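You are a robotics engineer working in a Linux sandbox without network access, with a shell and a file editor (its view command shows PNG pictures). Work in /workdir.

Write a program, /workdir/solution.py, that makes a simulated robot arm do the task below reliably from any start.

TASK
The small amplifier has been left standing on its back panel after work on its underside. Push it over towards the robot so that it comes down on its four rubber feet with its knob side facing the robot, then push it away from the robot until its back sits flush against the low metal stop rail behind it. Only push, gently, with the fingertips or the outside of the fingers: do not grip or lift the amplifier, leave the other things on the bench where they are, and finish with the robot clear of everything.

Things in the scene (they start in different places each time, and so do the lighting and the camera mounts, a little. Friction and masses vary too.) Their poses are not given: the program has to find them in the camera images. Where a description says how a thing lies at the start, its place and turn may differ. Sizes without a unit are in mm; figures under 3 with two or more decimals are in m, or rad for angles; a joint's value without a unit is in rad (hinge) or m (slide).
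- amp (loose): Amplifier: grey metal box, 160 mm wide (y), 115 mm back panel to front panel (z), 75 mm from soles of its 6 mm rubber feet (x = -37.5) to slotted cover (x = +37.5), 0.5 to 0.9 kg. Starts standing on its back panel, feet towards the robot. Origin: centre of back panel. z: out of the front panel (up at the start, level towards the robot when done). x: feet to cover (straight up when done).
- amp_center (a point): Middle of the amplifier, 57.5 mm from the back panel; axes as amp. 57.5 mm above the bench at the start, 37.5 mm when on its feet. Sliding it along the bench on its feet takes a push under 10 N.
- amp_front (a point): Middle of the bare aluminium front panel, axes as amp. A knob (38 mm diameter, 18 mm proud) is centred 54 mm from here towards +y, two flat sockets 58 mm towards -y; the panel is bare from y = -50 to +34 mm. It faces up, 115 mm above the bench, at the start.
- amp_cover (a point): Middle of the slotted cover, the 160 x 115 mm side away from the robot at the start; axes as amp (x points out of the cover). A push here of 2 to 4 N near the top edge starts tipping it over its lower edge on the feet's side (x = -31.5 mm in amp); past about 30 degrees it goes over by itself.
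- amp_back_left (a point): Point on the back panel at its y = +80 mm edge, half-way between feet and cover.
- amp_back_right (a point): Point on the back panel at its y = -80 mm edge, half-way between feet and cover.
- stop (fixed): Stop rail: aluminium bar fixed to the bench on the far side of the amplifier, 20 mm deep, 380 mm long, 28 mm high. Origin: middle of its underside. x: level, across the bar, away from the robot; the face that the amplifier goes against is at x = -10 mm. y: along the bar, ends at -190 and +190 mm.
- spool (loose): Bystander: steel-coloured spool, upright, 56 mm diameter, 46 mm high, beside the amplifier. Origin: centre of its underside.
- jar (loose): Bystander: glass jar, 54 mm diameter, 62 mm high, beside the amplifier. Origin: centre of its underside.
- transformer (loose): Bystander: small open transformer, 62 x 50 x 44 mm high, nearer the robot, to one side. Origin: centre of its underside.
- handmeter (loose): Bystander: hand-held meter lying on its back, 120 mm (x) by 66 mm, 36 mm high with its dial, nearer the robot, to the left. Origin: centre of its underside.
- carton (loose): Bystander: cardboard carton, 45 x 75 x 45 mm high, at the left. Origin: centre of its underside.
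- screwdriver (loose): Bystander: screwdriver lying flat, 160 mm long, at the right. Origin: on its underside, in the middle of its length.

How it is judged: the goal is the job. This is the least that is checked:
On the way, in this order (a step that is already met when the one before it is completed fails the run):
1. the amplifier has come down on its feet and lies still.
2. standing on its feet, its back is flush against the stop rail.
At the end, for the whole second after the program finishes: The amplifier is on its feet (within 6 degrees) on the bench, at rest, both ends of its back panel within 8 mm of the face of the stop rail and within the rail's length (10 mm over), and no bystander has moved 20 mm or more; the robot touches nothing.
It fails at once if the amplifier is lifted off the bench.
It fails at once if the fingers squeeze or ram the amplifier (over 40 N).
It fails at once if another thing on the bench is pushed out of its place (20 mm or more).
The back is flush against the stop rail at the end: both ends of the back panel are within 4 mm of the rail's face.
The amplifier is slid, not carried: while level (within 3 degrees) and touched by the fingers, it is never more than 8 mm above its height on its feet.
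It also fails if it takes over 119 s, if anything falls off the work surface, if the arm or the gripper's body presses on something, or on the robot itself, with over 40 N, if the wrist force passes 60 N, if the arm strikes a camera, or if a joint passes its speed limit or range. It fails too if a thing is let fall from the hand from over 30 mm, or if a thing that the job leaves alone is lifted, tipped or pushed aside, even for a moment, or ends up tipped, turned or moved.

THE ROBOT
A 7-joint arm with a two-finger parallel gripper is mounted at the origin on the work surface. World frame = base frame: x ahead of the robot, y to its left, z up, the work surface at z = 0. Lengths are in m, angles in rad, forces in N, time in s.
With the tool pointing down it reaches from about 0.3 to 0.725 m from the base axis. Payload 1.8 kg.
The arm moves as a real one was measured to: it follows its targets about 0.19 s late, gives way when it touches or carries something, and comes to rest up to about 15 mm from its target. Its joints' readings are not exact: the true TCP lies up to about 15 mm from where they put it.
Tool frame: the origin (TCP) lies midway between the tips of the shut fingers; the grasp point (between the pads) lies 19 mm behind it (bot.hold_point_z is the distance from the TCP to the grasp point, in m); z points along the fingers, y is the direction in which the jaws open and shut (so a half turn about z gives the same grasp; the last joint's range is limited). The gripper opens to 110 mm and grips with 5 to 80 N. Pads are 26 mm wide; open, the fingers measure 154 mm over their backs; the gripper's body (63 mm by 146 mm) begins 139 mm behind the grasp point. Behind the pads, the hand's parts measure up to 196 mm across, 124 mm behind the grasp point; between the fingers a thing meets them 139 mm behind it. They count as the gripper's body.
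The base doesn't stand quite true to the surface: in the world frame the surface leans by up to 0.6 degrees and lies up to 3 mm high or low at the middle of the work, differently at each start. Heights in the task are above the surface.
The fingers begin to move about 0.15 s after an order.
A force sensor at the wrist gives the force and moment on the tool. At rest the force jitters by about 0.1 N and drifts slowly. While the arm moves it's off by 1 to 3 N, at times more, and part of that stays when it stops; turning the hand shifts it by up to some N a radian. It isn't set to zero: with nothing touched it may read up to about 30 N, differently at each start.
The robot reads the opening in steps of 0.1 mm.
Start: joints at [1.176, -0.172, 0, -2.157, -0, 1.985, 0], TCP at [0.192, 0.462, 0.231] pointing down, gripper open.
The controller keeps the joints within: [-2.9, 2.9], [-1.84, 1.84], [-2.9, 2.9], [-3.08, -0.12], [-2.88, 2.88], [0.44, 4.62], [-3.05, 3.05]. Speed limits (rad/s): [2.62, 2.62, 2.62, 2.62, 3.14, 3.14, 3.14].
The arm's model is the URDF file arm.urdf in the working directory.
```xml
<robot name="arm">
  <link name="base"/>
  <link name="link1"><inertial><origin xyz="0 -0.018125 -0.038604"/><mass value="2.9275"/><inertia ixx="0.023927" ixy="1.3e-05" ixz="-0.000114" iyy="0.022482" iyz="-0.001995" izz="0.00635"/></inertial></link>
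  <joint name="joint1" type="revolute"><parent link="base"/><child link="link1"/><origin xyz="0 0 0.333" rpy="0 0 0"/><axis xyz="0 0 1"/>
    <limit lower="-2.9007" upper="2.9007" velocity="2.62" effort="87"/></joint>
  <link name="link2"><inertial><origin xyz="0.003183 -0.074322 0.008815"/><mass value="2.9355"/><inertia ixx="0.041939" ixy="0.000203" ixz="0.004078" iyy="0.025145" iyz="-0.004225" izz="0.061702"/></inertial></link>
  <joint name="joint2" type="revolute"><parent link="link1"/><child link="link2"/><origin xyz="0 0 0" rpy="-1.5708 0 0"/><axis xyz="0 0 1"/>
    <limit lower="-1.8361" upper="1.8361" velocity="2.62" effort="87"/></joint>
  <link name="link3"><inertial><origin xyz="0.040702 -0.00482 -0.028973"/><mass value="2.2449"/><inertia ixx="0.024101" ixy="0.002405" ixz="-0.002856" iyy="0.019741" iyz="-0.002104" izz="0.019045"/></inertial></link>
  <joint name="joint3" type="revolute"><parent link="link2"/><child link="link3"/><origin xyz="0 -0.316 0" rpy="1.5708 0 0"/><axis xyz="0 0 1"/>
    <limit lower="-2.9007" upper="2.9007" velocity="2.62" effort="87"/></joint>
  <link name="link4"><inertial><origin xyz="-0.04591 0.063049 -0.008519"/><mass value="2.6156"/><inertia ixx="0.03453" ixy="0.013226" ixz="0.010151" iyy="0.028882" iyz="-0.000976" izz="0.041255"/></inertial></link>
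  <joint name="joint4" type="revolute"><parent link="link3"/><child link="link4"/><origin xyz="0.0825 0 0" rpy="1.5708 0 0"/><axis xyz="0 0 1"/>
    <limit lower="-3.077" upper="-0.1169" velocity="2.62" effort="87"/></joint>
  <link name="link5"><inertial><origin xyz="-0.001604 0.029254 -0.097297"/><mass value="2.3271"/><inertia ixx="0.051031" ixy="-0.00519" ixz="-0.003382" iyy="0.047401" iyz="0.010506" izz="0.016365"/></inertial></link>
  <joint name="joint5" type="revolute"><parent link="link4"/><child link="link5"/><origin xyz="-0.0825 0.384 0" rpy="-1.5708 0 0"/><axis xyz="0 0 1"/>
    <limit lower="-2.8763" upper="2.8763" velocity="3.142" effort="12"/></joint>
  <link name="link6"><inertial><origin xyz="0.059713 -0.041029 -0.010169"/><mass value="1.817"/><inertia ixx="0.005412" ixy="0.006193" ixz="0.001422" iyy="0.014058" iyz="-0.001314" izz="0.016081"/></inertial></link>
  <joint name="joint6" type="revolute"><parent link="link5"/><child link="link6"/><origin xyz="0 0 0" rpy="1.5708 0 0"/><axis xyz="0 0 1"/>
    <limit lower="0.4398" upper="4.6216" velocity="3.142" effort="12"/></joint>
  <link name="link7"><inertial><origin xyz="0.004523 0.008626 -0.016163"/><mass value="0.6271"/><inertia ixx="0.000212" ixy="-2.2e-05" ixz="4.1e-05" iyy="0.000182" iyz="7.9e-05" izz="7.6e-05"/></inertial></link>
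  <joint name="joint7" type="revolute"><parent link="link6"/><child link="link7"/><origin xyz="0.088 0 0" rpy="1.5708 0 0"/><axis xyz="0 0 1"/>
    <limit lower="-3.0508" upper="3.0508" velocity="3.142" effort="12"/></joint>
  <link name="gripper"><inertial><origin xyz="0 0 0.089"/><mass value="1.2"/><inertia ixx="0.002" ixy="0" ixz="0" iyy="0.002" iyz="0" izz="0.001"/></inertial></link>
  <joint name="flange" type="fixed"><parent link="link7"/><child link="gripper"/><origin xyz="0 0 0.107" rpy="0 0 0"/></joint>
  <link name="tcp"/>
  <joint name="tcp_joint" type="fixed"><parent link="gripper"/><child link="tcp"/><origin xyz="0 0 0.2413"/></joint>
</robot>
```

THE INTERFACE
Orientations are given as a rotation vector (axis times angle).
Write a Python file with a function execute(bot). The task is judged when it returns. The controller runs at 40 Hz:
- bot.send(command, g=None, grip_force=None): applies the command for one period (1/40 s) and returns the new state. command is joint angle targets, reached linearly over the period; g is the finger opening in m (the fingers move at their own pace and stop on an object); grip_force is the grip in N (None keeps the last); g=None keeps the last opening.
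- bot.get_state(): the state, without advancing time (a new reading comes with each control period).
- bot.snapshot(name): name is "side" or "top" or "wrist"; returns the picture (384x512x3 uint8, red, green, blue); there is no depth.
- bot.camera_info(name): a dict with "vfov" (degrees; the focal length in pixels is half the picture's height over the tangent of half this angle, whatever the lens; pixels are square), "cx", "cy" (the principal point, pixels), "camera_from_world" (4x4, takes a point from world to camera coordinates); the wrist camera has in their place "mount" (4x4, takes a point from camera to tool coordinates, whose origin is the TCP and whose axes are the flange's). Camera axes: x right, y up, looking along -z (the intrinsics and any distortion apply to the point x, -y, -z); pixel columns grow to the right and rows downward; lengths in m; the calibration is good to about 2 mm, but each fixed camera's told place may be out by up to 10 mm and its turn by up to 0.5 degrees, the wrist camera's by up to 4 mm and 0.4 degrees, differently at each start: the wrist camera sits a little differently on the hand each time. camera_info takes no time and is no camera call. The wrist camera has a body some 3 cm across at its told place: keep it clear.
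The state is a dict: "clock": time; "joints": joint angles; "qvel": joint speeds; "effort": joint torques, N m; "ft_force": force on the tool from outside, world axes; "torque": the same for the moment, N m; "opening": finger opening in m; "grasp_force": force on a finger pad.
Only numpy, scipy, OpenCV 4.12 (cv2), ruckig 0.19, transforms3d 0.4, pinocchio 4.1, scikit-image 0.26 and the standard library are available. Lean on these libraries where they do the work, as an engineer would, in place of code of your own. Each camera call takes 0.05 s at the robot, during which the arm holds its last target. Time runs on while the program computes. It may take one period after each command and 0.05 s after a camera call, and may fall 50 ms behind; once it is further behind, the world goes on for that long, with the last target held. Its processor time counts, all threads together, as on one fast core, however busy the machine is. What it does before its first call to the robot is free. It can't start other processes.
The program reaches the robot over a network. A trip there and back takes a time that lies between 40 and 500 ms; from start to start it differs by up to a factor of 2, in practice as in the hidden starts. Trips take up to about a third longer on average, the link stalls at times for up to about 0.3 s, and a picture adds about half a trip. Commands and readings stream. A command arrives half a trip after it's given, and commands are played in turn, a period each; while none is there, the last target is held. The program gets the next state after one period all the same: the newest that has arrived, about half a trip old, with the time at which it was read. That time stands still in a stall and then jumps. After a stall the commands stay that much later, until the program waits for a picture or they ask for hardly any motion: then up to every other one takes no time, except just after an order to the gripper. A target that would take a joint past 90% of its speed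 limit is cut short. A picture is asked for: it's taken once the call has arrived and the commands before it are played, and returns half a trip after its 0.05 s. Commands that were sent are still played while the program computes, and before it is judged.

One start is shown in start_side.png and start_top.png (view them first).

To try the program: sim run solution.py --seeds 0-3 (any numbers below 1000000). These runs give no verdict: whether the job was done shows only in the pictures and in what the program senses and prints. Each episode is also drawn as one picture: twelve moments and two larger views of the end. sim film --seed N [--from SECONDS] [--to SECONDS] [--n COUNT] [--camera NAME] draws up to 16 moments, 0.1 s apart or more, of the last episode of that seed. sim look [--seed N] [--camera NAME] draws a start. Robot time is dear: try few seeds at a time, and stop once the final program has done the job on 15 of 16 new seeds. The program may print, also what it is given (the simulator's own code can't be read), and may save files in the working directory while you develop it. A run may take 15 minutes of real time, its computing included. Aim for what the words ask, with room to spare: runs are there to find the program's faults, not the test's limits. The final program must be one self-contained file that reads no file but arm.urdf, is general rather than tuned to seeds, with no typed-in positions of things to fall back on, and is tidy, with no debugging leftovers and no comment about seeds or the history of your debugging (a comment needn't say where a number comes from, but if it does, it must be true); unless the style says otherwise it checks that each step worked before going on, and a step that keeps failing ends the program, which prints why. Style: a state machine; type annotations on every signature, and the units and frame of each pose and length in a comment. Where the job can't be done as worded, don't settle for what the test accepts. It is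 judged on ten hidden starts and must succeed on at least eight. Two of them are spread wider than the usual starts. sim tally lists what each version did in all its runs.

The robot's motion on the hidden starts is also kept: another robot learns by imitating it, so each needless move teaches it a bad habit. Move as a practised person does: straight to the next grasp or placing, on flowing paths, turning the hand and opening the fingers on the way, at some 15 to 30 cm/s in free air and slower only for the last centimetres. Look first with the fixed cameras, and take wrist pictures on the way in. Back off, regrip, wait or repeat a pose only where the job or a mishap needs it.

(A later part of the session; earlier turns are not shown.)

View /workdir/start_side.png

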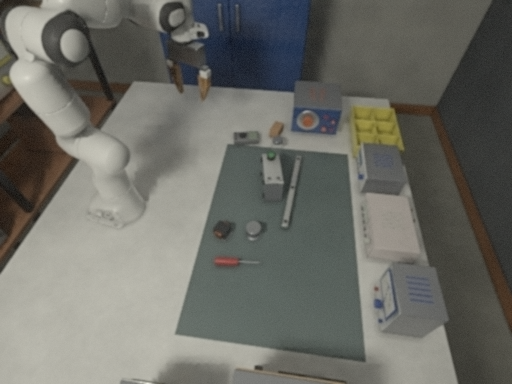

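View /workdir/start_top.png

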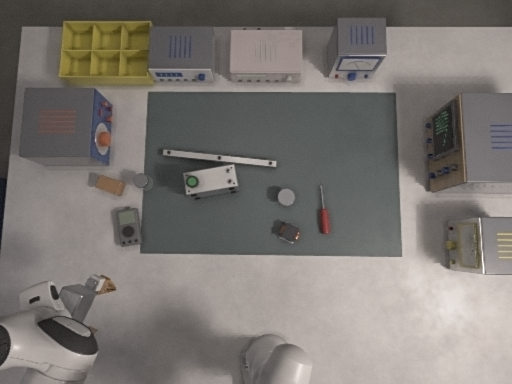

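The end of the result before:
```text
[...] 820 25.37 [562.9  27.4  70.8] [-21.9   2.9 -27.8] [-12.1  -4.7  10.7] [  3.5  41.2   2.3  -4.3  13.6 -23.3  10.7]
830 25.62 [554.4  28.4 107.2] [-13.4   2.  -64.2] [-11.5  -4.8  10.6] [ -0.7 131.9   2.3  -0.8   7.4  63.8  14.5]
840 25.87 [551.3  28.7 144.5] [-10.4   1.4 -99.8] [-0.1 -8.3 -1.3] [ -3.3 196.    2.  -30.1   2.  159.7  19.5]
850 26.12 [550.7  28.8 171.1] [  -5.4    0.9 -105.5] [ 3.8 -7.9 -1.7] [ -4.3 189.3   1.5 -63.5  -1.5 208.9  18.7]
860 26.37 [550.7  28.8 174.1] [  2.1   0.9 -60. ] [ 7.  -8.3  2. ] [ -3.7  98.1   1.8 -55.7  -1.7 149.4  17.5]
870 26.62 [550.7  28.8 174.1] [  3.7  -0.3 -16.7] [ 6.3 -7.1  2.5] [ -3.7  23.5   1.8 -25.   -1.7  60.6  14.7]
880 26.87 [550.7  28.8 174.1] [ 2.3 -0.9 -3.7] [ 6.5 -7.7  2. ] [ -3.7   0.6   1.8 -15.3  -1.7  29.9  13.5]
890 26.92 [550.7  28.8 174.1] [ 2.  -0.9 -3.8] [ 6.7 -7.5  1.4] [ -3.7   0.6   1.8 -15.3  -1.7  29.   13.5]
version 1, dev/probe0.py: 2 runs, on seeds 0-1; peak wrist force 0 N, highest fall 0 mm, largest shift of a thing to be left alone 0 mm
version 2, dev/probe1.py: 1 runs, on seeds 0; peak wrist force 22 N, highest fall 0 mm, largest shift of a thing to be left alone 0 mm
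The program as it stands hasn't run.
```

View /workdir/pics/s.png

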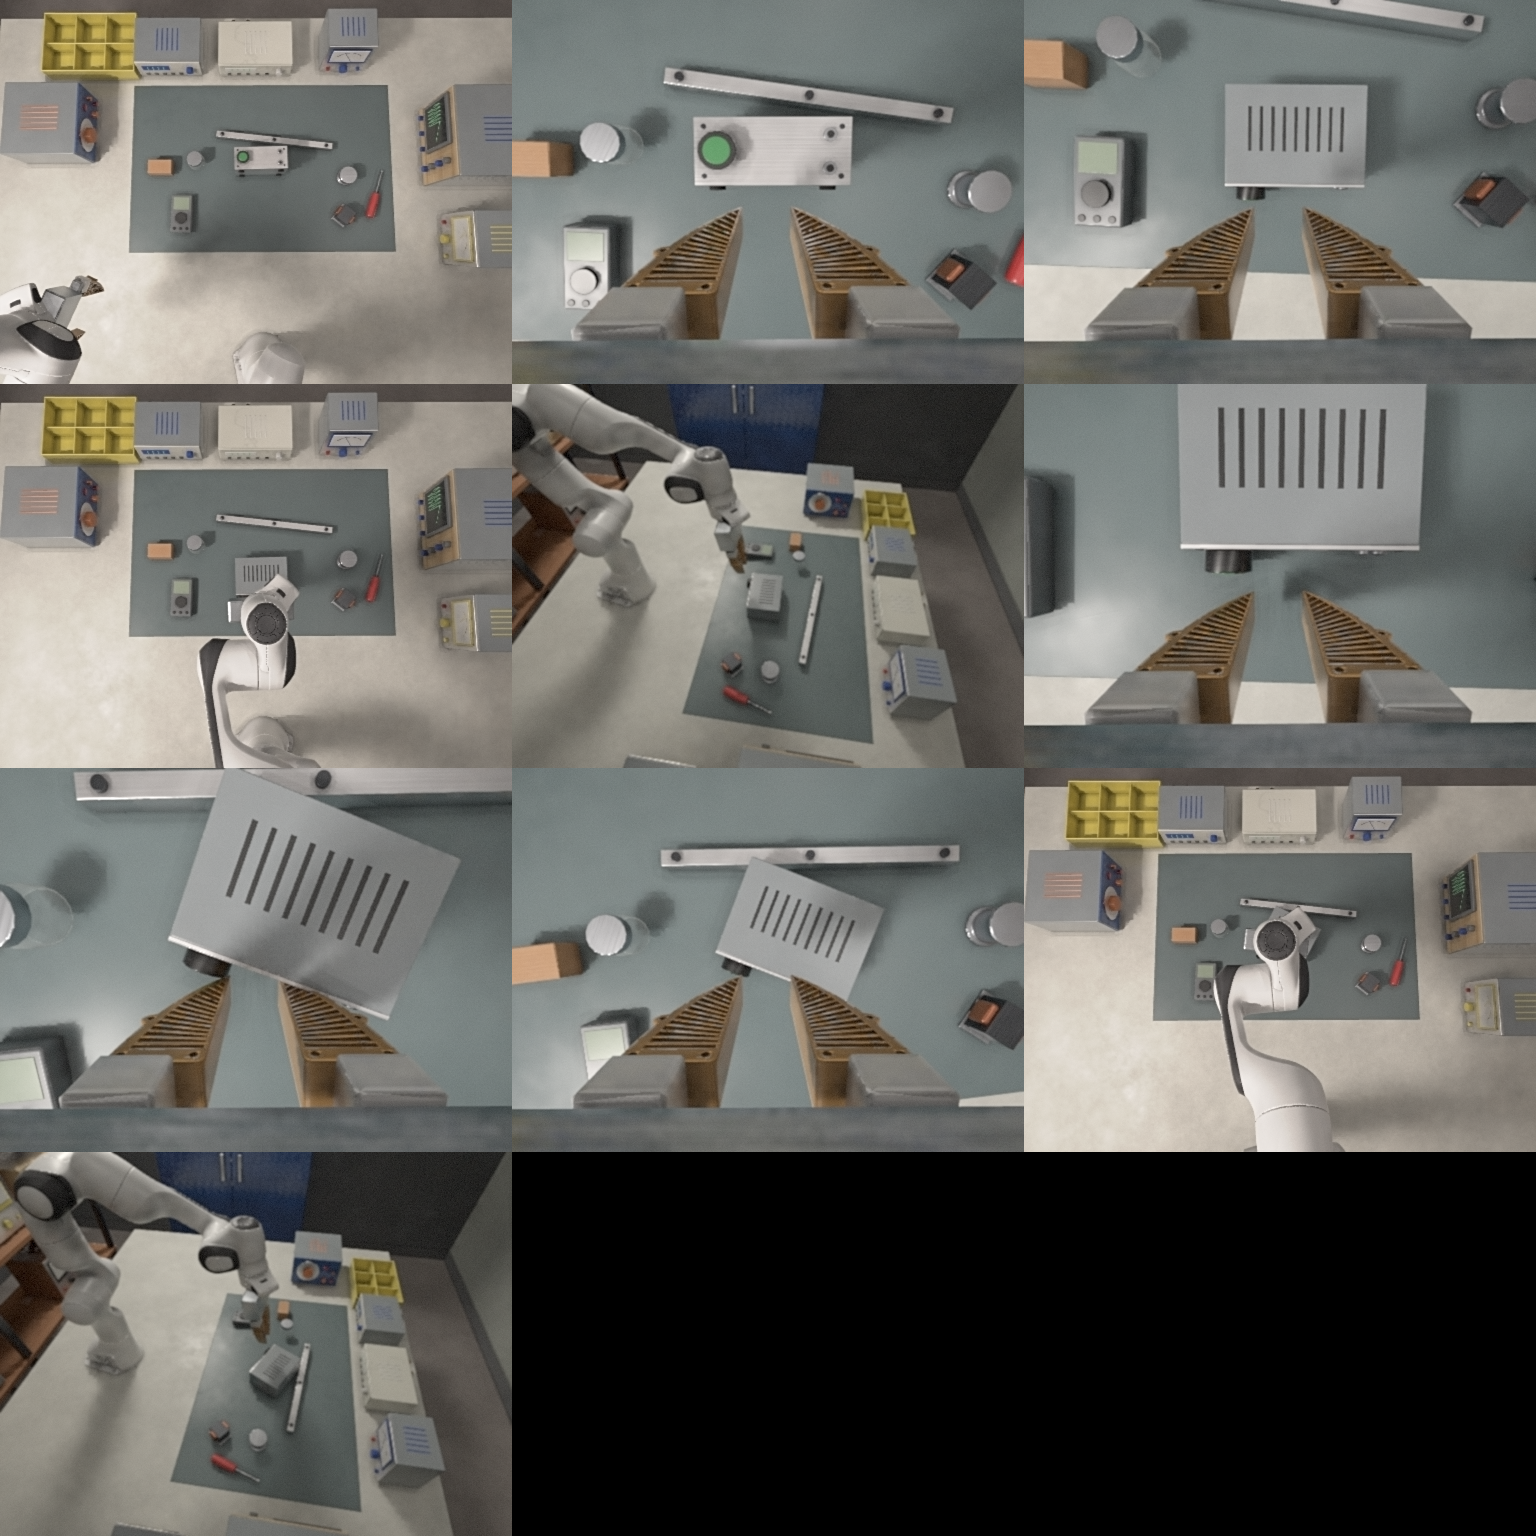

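```bash
cd /workdir; cat > solution.py <<'E'
"""Tip the amplifier onto its feet, then slide it back until it is flush with the stop rail.

Both pushes are made with the outer edges of the two fingertips, held a little apart so that the
amplifier keeps the hand's heading. The top camera finds the things; the wrist camera then measures
them relative to the hand, which cancels most of the error in the joint readings.

Units are m, rad, N and s. Poses are in the world (robot base) frame unless a comment says otherwise;
what the wrist camera measures is in the world frame as the joint readings give it.
"""
from __future__ import annotations

import math
from collections import Counter
from collections.abc import Callable, Sequence
from enum import Enum, auto
from typing import Any, NamedTuple

import cv2
import numpy as np
import pinocchio as pin
from numpy.typing import ArrayLike
from scipy.interpolate import BPoly
from scipy.ndimage import map_coordinates
from scipy.optimize import least_squares

# A hand pose is [x, y, z, yaw]: the TCP (m, world) and the heading of the tool's x axis (rad, world).
# A leg of a path is a run of hand poses, one per row, and the top speed along it (m/s).
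Leg = tuple[np.ndarray, float]

PERIOD = 1 / 40  # s

# The things (m, in each thing's own frame).
AMP_WIDTH = 0.160
AMP_DEPTH = 0.115  # back panel to front panel
AMP_HEIGHT = 0.075  # soles of the feet to cover
FOOT_HEIGHT = 0.006
CASE_HEIGHT = AMP_HEIGHT - FOOT_HEIGHT
KNOB_LEFT = 0.054  # knob centre, left of the middle of the front panel
KNOB_PROUD = 0.018
BARE_LEFT = -0.008  # middle of the bare part of the front panel, left of the panel's middle
RAIL_DEPTH = 0.020
RAIL_LENGTH = 0.380
RAIL_HEIGHT = 0.028

# The top faces that the cameras look for: (depth, width), m.
PANEL = (CASE_HEIGHT, AMP_WIDTH)
COVER = (AMP_DEPTH, AMP_WIDTH)
RAIL = (RAIL_DEPTH, RAIL_LENGTH)

# The hand.
OPENING = 0.048  # m between the fingers during both pushes
FINGER_EDGE = 0.013  # m from the TCP to the pushing edges of the fingers, along tool x
LEAN = math.radians(10)  # rad from vertical, fingertips away from the robot, so that they lead
LEAN_RADII = (0.290, 0.365)  # m from the base axis; the lean fades out inwards to spare joint 4
GIVE = 0.020  # m that the arm typically falls short of its target while sliding the amplifier

# The moves (m, m/s).
TRAVEL_SPEED = 0.28
NEAR_SPEED = 0.18
PUSH_SPEED = 0.07
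SEAT_SPEED = 0.018
ACCELERATION = 0.6  # m/s^2
SETTLE_TIME = 0.3  # s that the arm needs to catch up before a wrist picture
STANDOFF = 0.022  # m between the fingers and a face as they come down beside it
TIP_HEIGHT = 0.096  # m above the bench where the fingertips meet the upright cover
TIP_ANGLE = math.radians(42)  # rad that the fingers follow the tipping cover
SLIDE_HEIGHT = 0.026  # m above the bench where the fingertips meet the front panel
VIEW_HEIGHT = 0.145  # m above the bench of the TCP for a look at the lying amplifier

# The checks.
BUMP_FORCE = 14.0  # N, more than tipping takes
BLOCKED_FORCE = 18.0  # N, more than sliding takes
SEAT_FORCE = 4.0  # N above the sliding force that shows the rail is taking the push
FLUSH_GAP = 0.0025  # m allowed between either end of the back panel and the rail
TRIES = 3


class Failure(Exception):
    """The job cannot go on."""


class Place(NamedTuple):
    """A level frame: origin (m, world) and heading of its 'ahead' axis (rad about world z)."""

    x: float
    y: float
    z: float
    yaw: float

    def point(self, ahead: ArrayLike = 0.0, left: ArrayLike = 0.0, up: ArrayLike = 0.0) -> np.ndarray:
        """Points (m, world) from coordinates in this frame (m)."""
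        c, s = math.cos(self.yaw), math.sin(self.yaw)
        axes = np.broadcast_arrays(self.x + c * ahead - s * left, self.y + s * ahead + c * left, self.z + up)
        return np.stack(axes, axis=-1)

    def local(self, point: np.ndarray) -> np.ndarray:
        """Coordinates in this frame (ahead, left, up; m) of a point (m, world)."""
        return pin.rpy.rpyToMatrix(0.0, 0.0, self.yaw).T @ (point - self.point())

    def moved(self, ahead: float = 0.0, left: float = 0.0, up: float = 0.0) -> Place:
        """This frame shifted along its own axes (m)."""
        return Place(*self.point(ahead, left, up), self.yaw)

    def hand(self, ahead: float, left: float, up: float) -> np.ndarray:
        """The hand pose with this heading and its TCP at these coordinates (m, this frame)."""
        return np.append(self.point(ahead, left, up), self.yaw)


class Picture:
    """A calibrated picture in which light, level rectangles of known size can be found."""

    def __init__(self, rgb: np.ndarray, info: dict[str, Any], camera_from_world: np.ndarray) -> None:
        focal = rgb.shape[0] / 2 / math.tan(math.radians(info["vfov"]) / 2)  # pixels
        intrinsics = np.array([[focal, 0, info["cx"]], [0, focal, info["cy"]], [0, 0, 1]])
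        self.projection = intrinsics @ np.diag([1, -1, -1]) @ camera_from_world[:3]
        self.eye = np.linalg.inv(camera_from_world)[:3, 3]  # m, world
        red, green, blue = cv2.split(np.log(cv2.GaussianBlur(rgb.astype(np.float32), (0, 0), 0.7) + 10))
        self.lightness = red  # metal stands out best from the green mat in the red channel
        self.greenness = green - (red + blue) / 2

    def project(self, points: np.ndarray) -> np.ndarray:
        """Pixels (column, row) of points (m, world)."""
        rays = points @ self.projection[:, :3].T + self.projection[:, 3]
        return rays[..., :2] / rays[..., 2:]

    def sample(self, layer: np.ndarray, points: np.ndarray) -> np.ndarray:
        """A layer's values where the points (m, world) appear."""
        pixels = self.project(points)
        return map_coordinates(layer, [pixels[..., 1], pixels[..., 0]], order=1, mode="nearest")

    def plan_view(self, centre: Place, rows: int, columns: int, cell: float) -> np.ndarray:
        """Lightness on a level grid (cell in m) reaching rows ahead of and columns left of centre, and back."""
        world_from_grid = np.zeros((4, 3))
        world_from_grid[:3, 0] = centre.point(left=cell) - centre.point()
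        world_from_grid[:3, 1] = centre.point(ahead=cell) - centre.point()
        world_from_grid[:, 2] = np.append(centre.point(-rows * cell, -columns * cell), 1)
        return cv2.warpPerspective(self.lightness, self.projection @ world_from_grid, (2 * columns + 1, 2 * rows + 1),
                                   flags=cv2.INTER_LINEAR | cv2.WARP_INVERSE_MAP, borderMode=cv2.BORDER_REPLICATE)

    def search(self, size: tuple[float, float], guess: Place, reach: tuple[float, float], turn: float,
               rises: Sequence[float]) -> Place:
        """The best outline within reach (m ahead, left) and turn (rad) of guess, at one of the rises (m) above it."""
        cell, full_step = 0.0025, 0.10  # m; step in log lightness that counts as a whole edge
        half_r, half_c, reach_r, reach_c = (round(v / cell) for v in (size[0] / 2, size[1] / 2, *reach))
        turns = np.linspace(-turn, turn, 2 * math.ceil(turn * size[1] / (3 * cell)) + 1)
        best_score, best = -math.inf, guess
        for centre in (guess._replace(z=guess.z + rise, yaw=guess.yaw + t) for rise in rises for t in turns):
            view = self.plan_view(centre, reach_r + half_r, reach_c + half_c, cell)
            across = cv2.blur(np.clip(cv2.Sobel(view, -1, 0, 1, ksize=1) / full_step, -1, 1), (2 * half_c - 1, 1))
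            along = cv2.blur(np.clip(cv2.Sobel(view, -1, 1, 0, ksize=1) / full_step, -1, 1), (1, 2 * half_r - 1))
            near, far = across[:-2 * half_r, half_c:-half_c], -across[2 * half_r:, half_c:-half_c]
            right, left = along[half_r:-half_r, :-2 * half_c], -along[half_r:-half_r, 2 * half_c:]
            score = near + far + right + left + np.minimum(near, far) + np.minimum(right, left)
            row, column = np.unravel_index(np.argmax(score), score.shape)
            if score[row, column] > best_score:
                best_score = score[row, column]
                best = centre.moved((row - reach_r) * cell, (column - reach_c) * cell)
        return best

    def refine(self, size: tuple[float, float], place: Place, fit_height: bool) -> tuple[Place, float]:
        """Fit the outline to the edges near it. Also returns the share of the outline that lies on an edge."""
        spots, normals = outline(size)
        for band in (0.007, 0.004):  # m searched to either side of the outline
            offsets = np.linspace(-band, band, 41)
            probes = spots[:, None] + normals[:, None] * offsets[:, None]
            profiles = self.sample(self.lightness, place.point(probes[..., 0], probes[..., 1]))
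            drops = profiles[:, :-4] - profiles[:, 4:]
            peak, strength = drops.argmax(axis=1), drops.max(axis=1)
            found = (peak > 0) & (peak < drops.shape[1] - 1) & (strength > 0.015)
            if found.mean() < 0.3:
                return place, 0.0
            around_peak = abs(np.arange(drops.shape[1]) - peak[:, None]) < 8
            weights = (np.clip(drops - 0.7 * strength[:, None], 0, None) * around_peak)[found]
            edges = spots[found] + normals[found] * (weights @ offsets[2:-2] / weights.sum(axis=1))[:, None]
            pixels = self.project(place.point(*edges.T))
            place, misses = self.fit(place, spots[found], normals[found], pixels, fit_height)
        return place, float(np.sum(abs(misses) < 1.0) / len(spots))

    def fit(self, start: Place, spots: np.ndarray, normals: np.ndarray, pixels: np.ndarray,
            fit_height: bool) -> tuple[Place, np.ndarray]:
        """The place whose outline (spots in m, own frame) passes through the pixels, and the misses (pixels)."""
        def placed(v: np.ndarray) -> Place:
            return Place(v[0], v[1], v[3] if fit_height else start.z, v[2])

        def misses(v: np.ndarray) -> np.ndarray:
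            on_edge = self.project(placed(v).point(*spots.T))
            tangent = self.project(placed(v).point(*(spots + 0.01 * normals[:, ::-1]).T)) - on_edge
            miss = pixels - on_edge
            return (tangent[:, 0] * miss[:, 1] - tangent[:, 1] * miss[:, 0]) / np.linalg.norm(tangent, axis=1)

        first = [start.x, start.y, start.yaw] + ([start.z] if fit_height else [])
        result = least_squares(misses, first, loss="cauchy", f_scale=0.5, x_scale=0.01, max_nfev=20)
        return placed(result.x), result.fun

    def find(self, size: tuple[float, float], guess: Place, reach: tuple[float, float], turn: float,
             rise: float = 0.0) -> Place | None:
        """The middle of a rectangle near guess, or None. Its height is measured if it may be off by rise (m)."""
        rises = np.linspace(-rise, rise, 2 * math.ceil(rise / 0.008) + 1)
        place, share = self.refine(size, self.search(size, guess, reach, turn, rises), rise > 0)
        return place if share > 0.6 else None

    def find_panel(self, guess: Place, reach: tuple[float, float], turn: float, rise: float = 0.0) -> Place | None:
        """The middle of the upturned front panel, known by its green knob, or None."""
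        panel = self.find(PANEL, guess, reach, turn, rise)
        if panel is None:
            return None
        knob, bare = self.sample(self.greenness, np.array([panel.point(0, KNOB_LEFT, KNOB_PROUD), panel.point()]))
        return panel if knob - bare > 0.12 else None


def outline(size: tuple[float, float]) -> tuple[np.ndarray, np.ndarray]:
    """Spots along a rectangle's sides (m ahead and left of its middle) and their outward normals."""
    spots, normals = [], []
    for axis in (0, 1):
        half_side = size[1 - axis] / 2 - 0.005
        for normal in (np.eye(2)[axis], -np.eye(2)[axis]):
            for along in np.linspace(-half_side, half_side, max(3, round(half_side / 0.003))):
                spots.append(normal * size[axis] / 2 + along * np.eye(2)[1 - axis])
                normals.append(normal)
    return np.array(spots), np.array(normals)


def curve(*poses: np.ndarray) -> np.ndarray:
    """Hand poses along the Bezier curve that has these poses as its control points."""
    return BPoly(np.array(poses)[:, None], [0, 1])(np.linspace(0, 1, 60))


def schedule(legs: Sequence[Leg]) -> np.ndarray:
    """One hand pose per period along the legs: from rest to rest, without stopping between them."""
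    poses = np.vstack([leg for leg, _ in legs])
    speeds = np.concatenate([np.full(len(leg), speed) for leg, speed in legs])
    steps = np.linalg.norm(np.diff(poses, axis=0) * [1, 1, 1, 0.1], axis=1)  # m; a radian counts as 0.1 m
    moves = steps > 1e-7
    poses, speeds, steps = poses[np.r_[True, moves]], speeds[np.r_[True, moves]], steps[moves]
    if len(steps) < 2:
        return poses[-1:]
    speeds[[0, -1]] = 0
    for i in range(len(steps)):
        speeds[i + 1] = min(speeds[i + 1], math.sqrt(speeds[i] ** 2 + 2 * ACCELERATION * steps[i]))
    for i in reversed(range(len(steps))):
        speeds[i] = min(speeds[i], math.sqrt(speeds[i + 1] ** 2 + 2 * ACCELERATION * steps[i]))
    times = np.r_[0, np.cumsum(2 * steps / (speeds[1:] + speeds[:-1]))]
    window = np.hanning(11)[1:-1]
    ticks = np.arange(1 - len(window), math.ceil(times[-1] / PERIOD) + len(window)) * PERIOD
    return np.column_stack([np.convolve(np.interp(ticks, times, axis), window / window.sum(), "valid")
                            for axis in poses.T])


class Arm:
    """Streams hand poses to the robot and reads its senses."""

    def __init__(self, bot: Any) -> None:
        self.model = pin.buildModelFromUrdf("arm.urdf")
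        self.data = self.model.createData()
        self.frame = self.model.getFrameId("tcp")
        self.bot = bot
        self.joints = np.array(bot.get_state()["joints"])  # rad, last target
        tool = self.tool(self.joints)
        self.pose = np.append(tool[:3, 3], math.atan2(tool[1, 0], tool[0, 0]))  # last hand pose sent
        self.lean = 0.0  # rad, last lean sent
        self.rest_force = np.array(bot.get_state()["ft_force"])  # N, world, read with nothing touched

    def tool(self, joints: np.ndarray) -> np.ndarray:
        """World from tool (4x4, m) at these joint angles (rad)."""
        pin.framesForwardKinematics(self.model, self.data, np.asarray(joints))
        return self.data.oMf[self.frame].homogeneous.copy()

    def tcp(self) -> np.ndarray:
        """Where the newest joint readings put the TCP (m, world)."""
        return self.tool(self.bot.get_state()["joints"])[:3, 3]

    def force(self) -> np.ndarray:
        """The contact force on the tool (N, world)."""
        return self.bot.get_state()["ft_force"] - self.rest_force

    def solve(self, pose: np.ndarray, lean: float) -> np.ndarray:
        """Joint angles (rad) near the last target for a hand pose and lean (rad); the elbow stays up."""
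        rotation = pin.rpy.rpyToMatrix(0.0, -lean, pose[3]) @ np.diag([1.0, -1.0, -1.0])
        lower, upper = self.model.lowerPositionLimit + 0.02, self.model.upperPositionLimit - 0.02
        joints = self.joints
        for _ in range(20):
            tool = self.tool(joints)
            error = np.r_[pose[:3] - tool[:3, 3], pin.log3(rotation @ tool[:3, :3].T)]
            if np.linalg.norm(error) < 1e-5:
                break
            jacobian = pin.computeFrameJacobian(self.model, self.data, joints, self.frame, pin.LOCAL_WORLD_ALIGNED)
            jacobian[:, 2] = 0
            step = jacobian.T @ np.linalg.solve(jacobian @ jacobian.T + 1e-5 * np.eye(6), error)
            joints = np.clip(joints + step, lower, upper)
        if np.linalg.norm(error[:3]) > 0.01:
            raise Failure(f"the hand cannot reach {np.round(pose[:3], 3)}")
        return joints

    def follow(self, legs: Sequence[Leg], until: Callable[[], bool] | None = None) -> bool:
        """Move along the legs. Returns whether the move was cut short by until()."""
        poses = schedule(legs)
        leans = np.interp(np.hypot(poses[:, 0], poses[:, 1]), LEAN_RADII, (0.0, LEAN))
        leans += (self.lean - leans[0]) * (1 + np.cos(np.linspace(0, math.pi, len(poses)))) / 2
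        for pose, lean in zip(poses, leans):
            self.joints, self.pose, self.lean = self.solve(pose, lean), pose, lean
            self.bot.send(self.joints, g=OPENING)
            if until is not None and until():
                return True
        return False

    def top_picture(self) -> Picture:
        """A picture from the fixed camera above the bench."""
        info = self.bot.camera_info("top")
        return Picture(self.bot.snapshot("top"), info, np.array(info["camera_from_world"]))

    def wrist_picture(self) -> Picture:
        """A picture from the hand once it has come to rest in free air; also zeroes the force."""
        for _ in range(round(SETTLE_TIME / PERIOD)):
            self.bot.send(self.joints)
        rgb, info, state = self.bot.snapshot("wrist"), self.bot.camera_info("wrist"), self.bot.get_state()
        self.rest_force = np.array(state["ft_force"])
        return Picture(rgb, info, np.linalg.inv(self.tool(state["joints"]) @ info["mount"]))


class SeatWatch:
    """Tells from the wrist force when the sliding amplifier has come up against the rail."""

    def __init__(self, arm: Arm, face: Place) -> None:
        self.arm = arm
        self.face = face  # the rail's near face
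        self.normal = face.point(ahead=1.0) - face.point()
        self.pushes: list[float] = []  # N towards the rail, one per period
        self.sliding: list[float] = []  # N, the same while sliding short of the rail

    def __call__(self) -> bool:
        self.pushes.append(-float(self.arm.force() @ self.normal))
        push = float(np.median(self.pushes[-5:]))
        to_go = -self.face.local(self.arm.tcp())[0] - FINGER_EDGE - AMP_DEPTH  # m
        if 0.010 < to_go < 0.050:
            self.sliding.append(push)
        sliding = float(np.clip(np.median(self.sliding), 3.0, 10.0)) if len(self.sliding) > 5 else 10.0
        return push > BLOCKED_FORCE or (to_go < 0.010 and push > sliding + SEAT_FORCE)


class State(Enum):
    SURVEY = auto()
    APPROACH = auto()
    SIGHT = auto()
    TIP = auto()
    CHECK_DOWN = auto()
    SLIDE = auto()
    CHECK_FLUSH = auto()
    DONE = auto()


class Job:
    """The state machine. Each handler does one step and returns the next state."""

    # The middles of the top faces, heading away from the robot (m, rad, world).
    panel: Place  # of the standing amplifier
    cover: Place  # of the amplifier on its feet
    rail: Place

    def __init__(self, bot: Any) -> None:
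        self.arm = Arm(bot)
        self.setbacks: Counter[State] = Counter()
        self.state = State.SURVEY

    def run(self) -> None:
        handlers = {State.SURVEY: self.survey, State.APPROACH: self.approach, State.SIGHT: self.sight,
                    State.TIP: self.tip, State.CHECK_DOWN: self.check_down, State.SLIDE: self.slide,
                    State.CHECK_FLUSH: self.check_flush}
        while self.state is not State.DONE:
            self.state = handlers[self.state]()

    def retry(self, state: State, reason: str) -> State:
        """Go back to a state, unless that has failed too often."""
        self.setbacks[state] += 1
        if self.setbacks[state] >= TRIES:
            raise Failure(reason)
        print(f"{self.state.name}: {reason}; trying again")
        return state

    def survey(self) -> State:
        """Find the standing amplifier anywhere in reach, and the rail behind it, with the top camera."""
        picture = self.arm.top_picture()
        middle_of_reach = Place(0.55, 0.0, AMP_DEPTH, 0.0)
        panel = picture.find_panel(middle_of_reach, (0.22, 0.36), 0.8)
        if panel is None:
            return self.retry(State.SURVEY, "the top camera shows no standing amplifier")
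        rail = picture.find(RAIL, Place(panel.x + 0.13, panel.y, RAIL_HEIGHT, 0.0), (0.10, 0.15), 0.45)
        if rail is None:
            return self.retry(State.SURVEY, "the top camera shows no rail behind the amplifier")
        self.panel, self.rail = panel, rail
        return State.APPROACH

    def approach(self) -> State:
        """Bring the hand over the near edge of the amplifier, where its camera sees past the fingers."""
        self.arm.follow([(curve(self.arm.pose, self.panel.hand(-0.055, 0.0, 0.075)), TRAVEL_SPEED)])
        return State.SIGHT

    def sight(self) -> State:
        """Measure the panel and the rail from the hand."""
        picture = self.arm.wrist_picture()
        panel = picture.find_panel(self.panel, (0.045, 0.045), 0.1, rise=0.024)
        if panel is None:
            return self.retry(State.SIGHT, "the wrist camera does not show the front panel")
        carried = Place(*panel.point(*self.panel.local(self.rail.point())), self.rail.yaw + panel.yaw - self.panel.yaw)
        self.panel, self.rail = panel, picture.find(RAIL, carried, (0.015, 0.015), 0.04) or carried
        return State.TIP

    def tip(self) -> State:
        """Reach over the amplifier, draw the top of its cover towards the robot and go on to its front."""
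        pivot = self.panel.moved(-CASE_HEIGHT / 2, 0.0, -AMP_DEPTH)  # on the edge that it tips over
        arc = np.array([pivot.hand(CASE_HEIGHT * math.cos(a) - TIP_HEIGHT * math.sin(a) + FINGER_EDGE, 0.0,
                                   CASE_HEIGHT * math.sin(a) + TIP_HEIGHT * math.cos(a))
                        for a in np.linspace(0.0, TIP_ANGLE, 40)])
        behind = CASE_HEIGHT + FINGER_EDGE + STANDOFF  # m ahead of the pivot
        ready = pivot.hand(behind - 0.006, 0.0, TIP_HEIGHT)
        over = curve(self.arm.pose, pivot.hand(behind - 0.02, 0.0, AMP_DEPTH + 0.075),
                     pivot.hand(behind + 0.015, 0.0, AMP_DEPTH + 0.06), pivot.hand(behind + 0.015, 0.0, TIP_HEIGHT), ready)
        self.cover = pivot.moved(-FOOT_HEIGHT - AMP_DEPTH / 2, 0.0, AMP_HEIGHT)
        view = front_view(self.cover)
        onward = curve(arc[-1], arc[-1] + 20 * (arc[-1] - arc[-2]), view)
        legs = [(over, NEAR_SPEED), (curve(ready, arc[0]), PUSH_SPEED), (arc, PUSH_SPEED), (onward, NEAR_SPEED)]
        if self.arm.follow(legs, until=lambda: np.linalg.norm(self.arm.force()) > BUMP_FORCE):
            above = np.append(self.arm.tcp()[:2], (pivot.z + AMP_DEPTH + 0.1, pivot.yaw))
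            self.arm.follow([(curve(self.arm.pose, above, above, view + (0, 0, 0.05, 0)), NEAR_SPEED)])
        return State.CHECK_DOWN

    def check_down(self) -> State:
        """See that the amplifier is on its feet, and where it came down."""
        picture = self.arm.wrist_picture()
        cover = picture.find(COVER, self.cover, (0.05, 0.04), 0.25, rise=0.008)
        if cover is not None:
            self.cover = cover
            return State.SLIDE
        panel = picture.find_panel(self.panel.moved(-0.04), (0.08, 0.05), 0.4)
        if panel is None:
            return self.retry(State.CHECK_DOWN, "the amplifier is seen neither on its feet nor standing")
        self.panel = panel
        return self.retry(State.APPROACH, "the amplifier did not go over")

    def slide(self) -> State:
        """Come down before the front panel, steer the amplifier square onto the rail, seat it and withdraw."""
        face = self.rail.moved(-RAIL_DEPTH / 2)
        back = self.cover.moved(AMP_DEPTH / 2, 0.0, -AMP_HEIGHT)  # on the bench, under the back panel's middle
        touching = -AMP_DEPTH - FINGER_EDGE  # m from the back panel to the TCP
        ready = back.hand(touching - STANDOFF / 2, BARE_LEFT, SLIDE_HEIGHT)
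        down = curve(self.arm.pose, back.hand(touching - STANDOFF, BARE_LEFT, AMP_HEIGHT),
                     back.hand(touching - 1.2 * STANDOFF, BARE_LEFT, SLIDE_HEIGHT), ready)
        course = steer(back, face)
        push = np.array([ready] + [place.hand(touching + GIVE, BARE_LEFT, SLIDE_HEIGHT) for place in course])
        braking = np.array([face.local(pose[:3])[0] > touching + GIVE - 0.012 for pose in push])
        limit = course[-1].hand(touching + GIVE + 0.045, BARE_LEFT, SLIDE_HEIGHT)
        seat = np.vstack([push[braking], curve(push[-1], limit)])
        self.arm.follow([(down, NEAR_SPEED), (push[~braking], PUSH_SPEED), (seat, SEAT_SPEED)],
                        until=SeatWatch(self.arm, face))

        # Unload the fingers before they rise, or they would drag the front panel up with them.
        fingers = Place(*self.arm.tcp()[:2], back.z, self.arm.pose[3])
        self.cover = fingers.moved(FINGER_EDGE + AMP_DEPTH / 2, -BARE_LEFT, AMP_HEIGHT)
        free, clear = (fingers.hand(-gap, 0.0, SLIDE_HEIGHT) for gap in (STANDOFF / 2, 1.5 * STANDOFF))
        self.arm.follow([(curve(self.arm.pose, free), NEAR_SPEED), (curve(free, clear, front_view(self.cover)), NEAR_SPEED)])
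        return State.CHECK_FLUSH

    def check_flush(self) -> State:
        """Measure both ends of the back panel against the rail."""
        picture = self.arm.wrist_picture()
        cover = picture.find(COVER, self.cover, (0.04, 0.05), 0.5, rise=0.008)
        if cover is None:
            return self.retry(State.CHECK_FLUSH, "the wrist camera does not show the cover")
        rail = picture.find(RAIL, self.rail._replace(z=cover.z - AMP_HEIGHT + RAIL_HEIGHT), (0.02, 0.02), 0.05)
        if rail is None:
            return self.retry(State.CHECK_FLUSH, "the wrist camera does not show the rail")
        self.cover, self.rail = cover, rail
        ends = np.array([rail.local(cover.point(AMP_DEPTH / 2, side * AMP_WIDTH / 2)) for side in (1, -1)])
        gaps = -ends[:, 0] - RAIL_DEPTH / 2  # m
        report = f"the ends of the back panel are {gaps[0] * 1000:.1f} and {gaps[1] * 1000:.1f} mm from the rail"
        if gaps.max() > FLUSH_GAP:
            return self.retry(State.SLIDE, report)
        if abs(ends[:, 1]).max() > RAIL_LENGTH / 2:
            raise Failure("the amplifier is against the rail but sticks out past its end")
        print(f"Done: {report}")
        return State.DONE


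def front_view(cover: Place) -> np.ndarray:
    """The hand pose above and before the lying amplifier from which the whole cover is seen."""
    return cover.hand(-AMP_DEPTH / 2 - FINGER_EDGE - STANDOFF, BARE_LEFT, VIEW_HEIGHT - AMP_HEIGHT)


def steer(back: Place, face: Place) -> list[Place]:
    """Places of the back panel's middle on its way to the rail's face.

    It moves along its own heading, like a wheel, and is square to the rail before it gets there.
    """
    gap = max(-face.local(back.point())[0], 0.001)  # m
    skew = back.yaw - face.yaw  # rad
    turning = min(gap, max(0.75 * gap, abs(skew) * AMP_WIDTH))  # m of the gap spent turning
    course, step = [back], gap / 100
    for covered in step * np.arange(1, 101):
        yaw = face.yaw + skew * max(0.0, 1 - covered / turning)
        course.append(course[-1]._replace(yaw=yaw).moved(step / math.cos(yaw - face.yaw)))
    return course


def execute(bot: Any) -> None:
    cv2.setNumThreads(1)
    job = Job(bot)
    try:
        job.run()
    except Failure as failure:
        print(f"Stopped in {job.state.name}: {failure}")
E
cat > dev/t3.py <<'E'
import sys;sys.path.insert(0,'.')
from solution import *
import pickle,time
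cv2.setNumThreads(1)
log,pics=pickle.load(open('data/r_157675838.pkl','rb'))
class B:
    def get_state(s): return log[0][1]
arm=Arm(B())
def P(i):
    n,im,inf,a,b,_=pics[i]
    return Picture(im,inf,inf['camera_from_world'] if n!='wrist' else np.linalg.inv(arm.tool(b['joints'])@inf['mount']))
o=Picture.refine
def r(s,*a):
    p,sh=o(s,*a);print('  ',np.round(a[1],4),'->',np.round(p,4),round(sh,2));return p,sh
Picture.refine=r
t=time.process_time()
a=P(0).find_panel(Place(.55,0,.115,0),(.22,.36),.8); rl=P(0).find(RAIL,Place(a.x+.13,a.y,.028,0),(.1,.15),.45);print(time.process_time()-t)
a2=P(1).find_panel(a,(.045,.045),.1,.024);print(a2)
r2=P(1).find(RAIL,rl._replace(z=a2.z-.087),(.02,.02),.04);print(time.process_time()-t)
c=a2.moved(-.0345-.006-.0575,0,-.04);print(np.round(c,4))
c=P(2).find(COVER,c,(.05,.04),.25,.008);print(time.process_time()-t)
P(1).find(COVER,c,(.05,.04),.25,.008)
P(2).find_panel(a2.moved(-.04),(.08,.05),.4)
c=P(7).find(COVER,c.moved(.11),(.04,.05),.6,.008)
P(7).find(RAIL,r2,(.02,.02),.05)
E
python dev/t3.py
```

```text
   [0.61   0.0075 0.115  0.    ] -> [0.612  0.007  0.115  0.0169] 0.99
   [ 0.6908 -0.0424  0.028  -0.1174] -> [ 0.6904 -0.0395  0.028  -0.1237] 0.98
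0.4953505370000002
   [ 6.148e-01 -4.000e-04  1.230e-01  5.030e-02] -> [ 0.6154 -0.0009  0.1295  0.0348] 0.91
Place(x=np.float64(0.6154292429674211), y=np.float64(-0.0008563859967955958), z=np.float64(0.1295263032137412), yaw=np.float64(0.03481831399019407))
   [ 0.6968 -0.0503  0.0425 -0.1104] -> [ 0.6963 -0.0474  0.0425 -0.1083] 0.99
0.5636010999999996
[ 0.5175 -0.0043  0.0895  0.0348]
   [0.5173 0.0007 0.0895 0.0348] -> [ 0.5179 -0.001   0.0885  0.0353] 0.98
0.5975556490000002
   [ 0.5599 -0.0199  0.0885  0.2853] -> [ 0.5596 -0.0205  0.1039  0.2822] 0.2
   [0.525  0.011  0.1295 0.0348] -> [0.5266 0.012  0.1295 0.0372] 0.46
   [ 0.6008 -0.017   0.0805 -0.4724] -> [ 0.6012 -0.0157  0.0874 -0.4883] 0.87
   [ 0.6963 -0.0474  0.0425 -0.1083] -> [ 0.697  -0.0453  0.0425 -0.1081] 0.92
```

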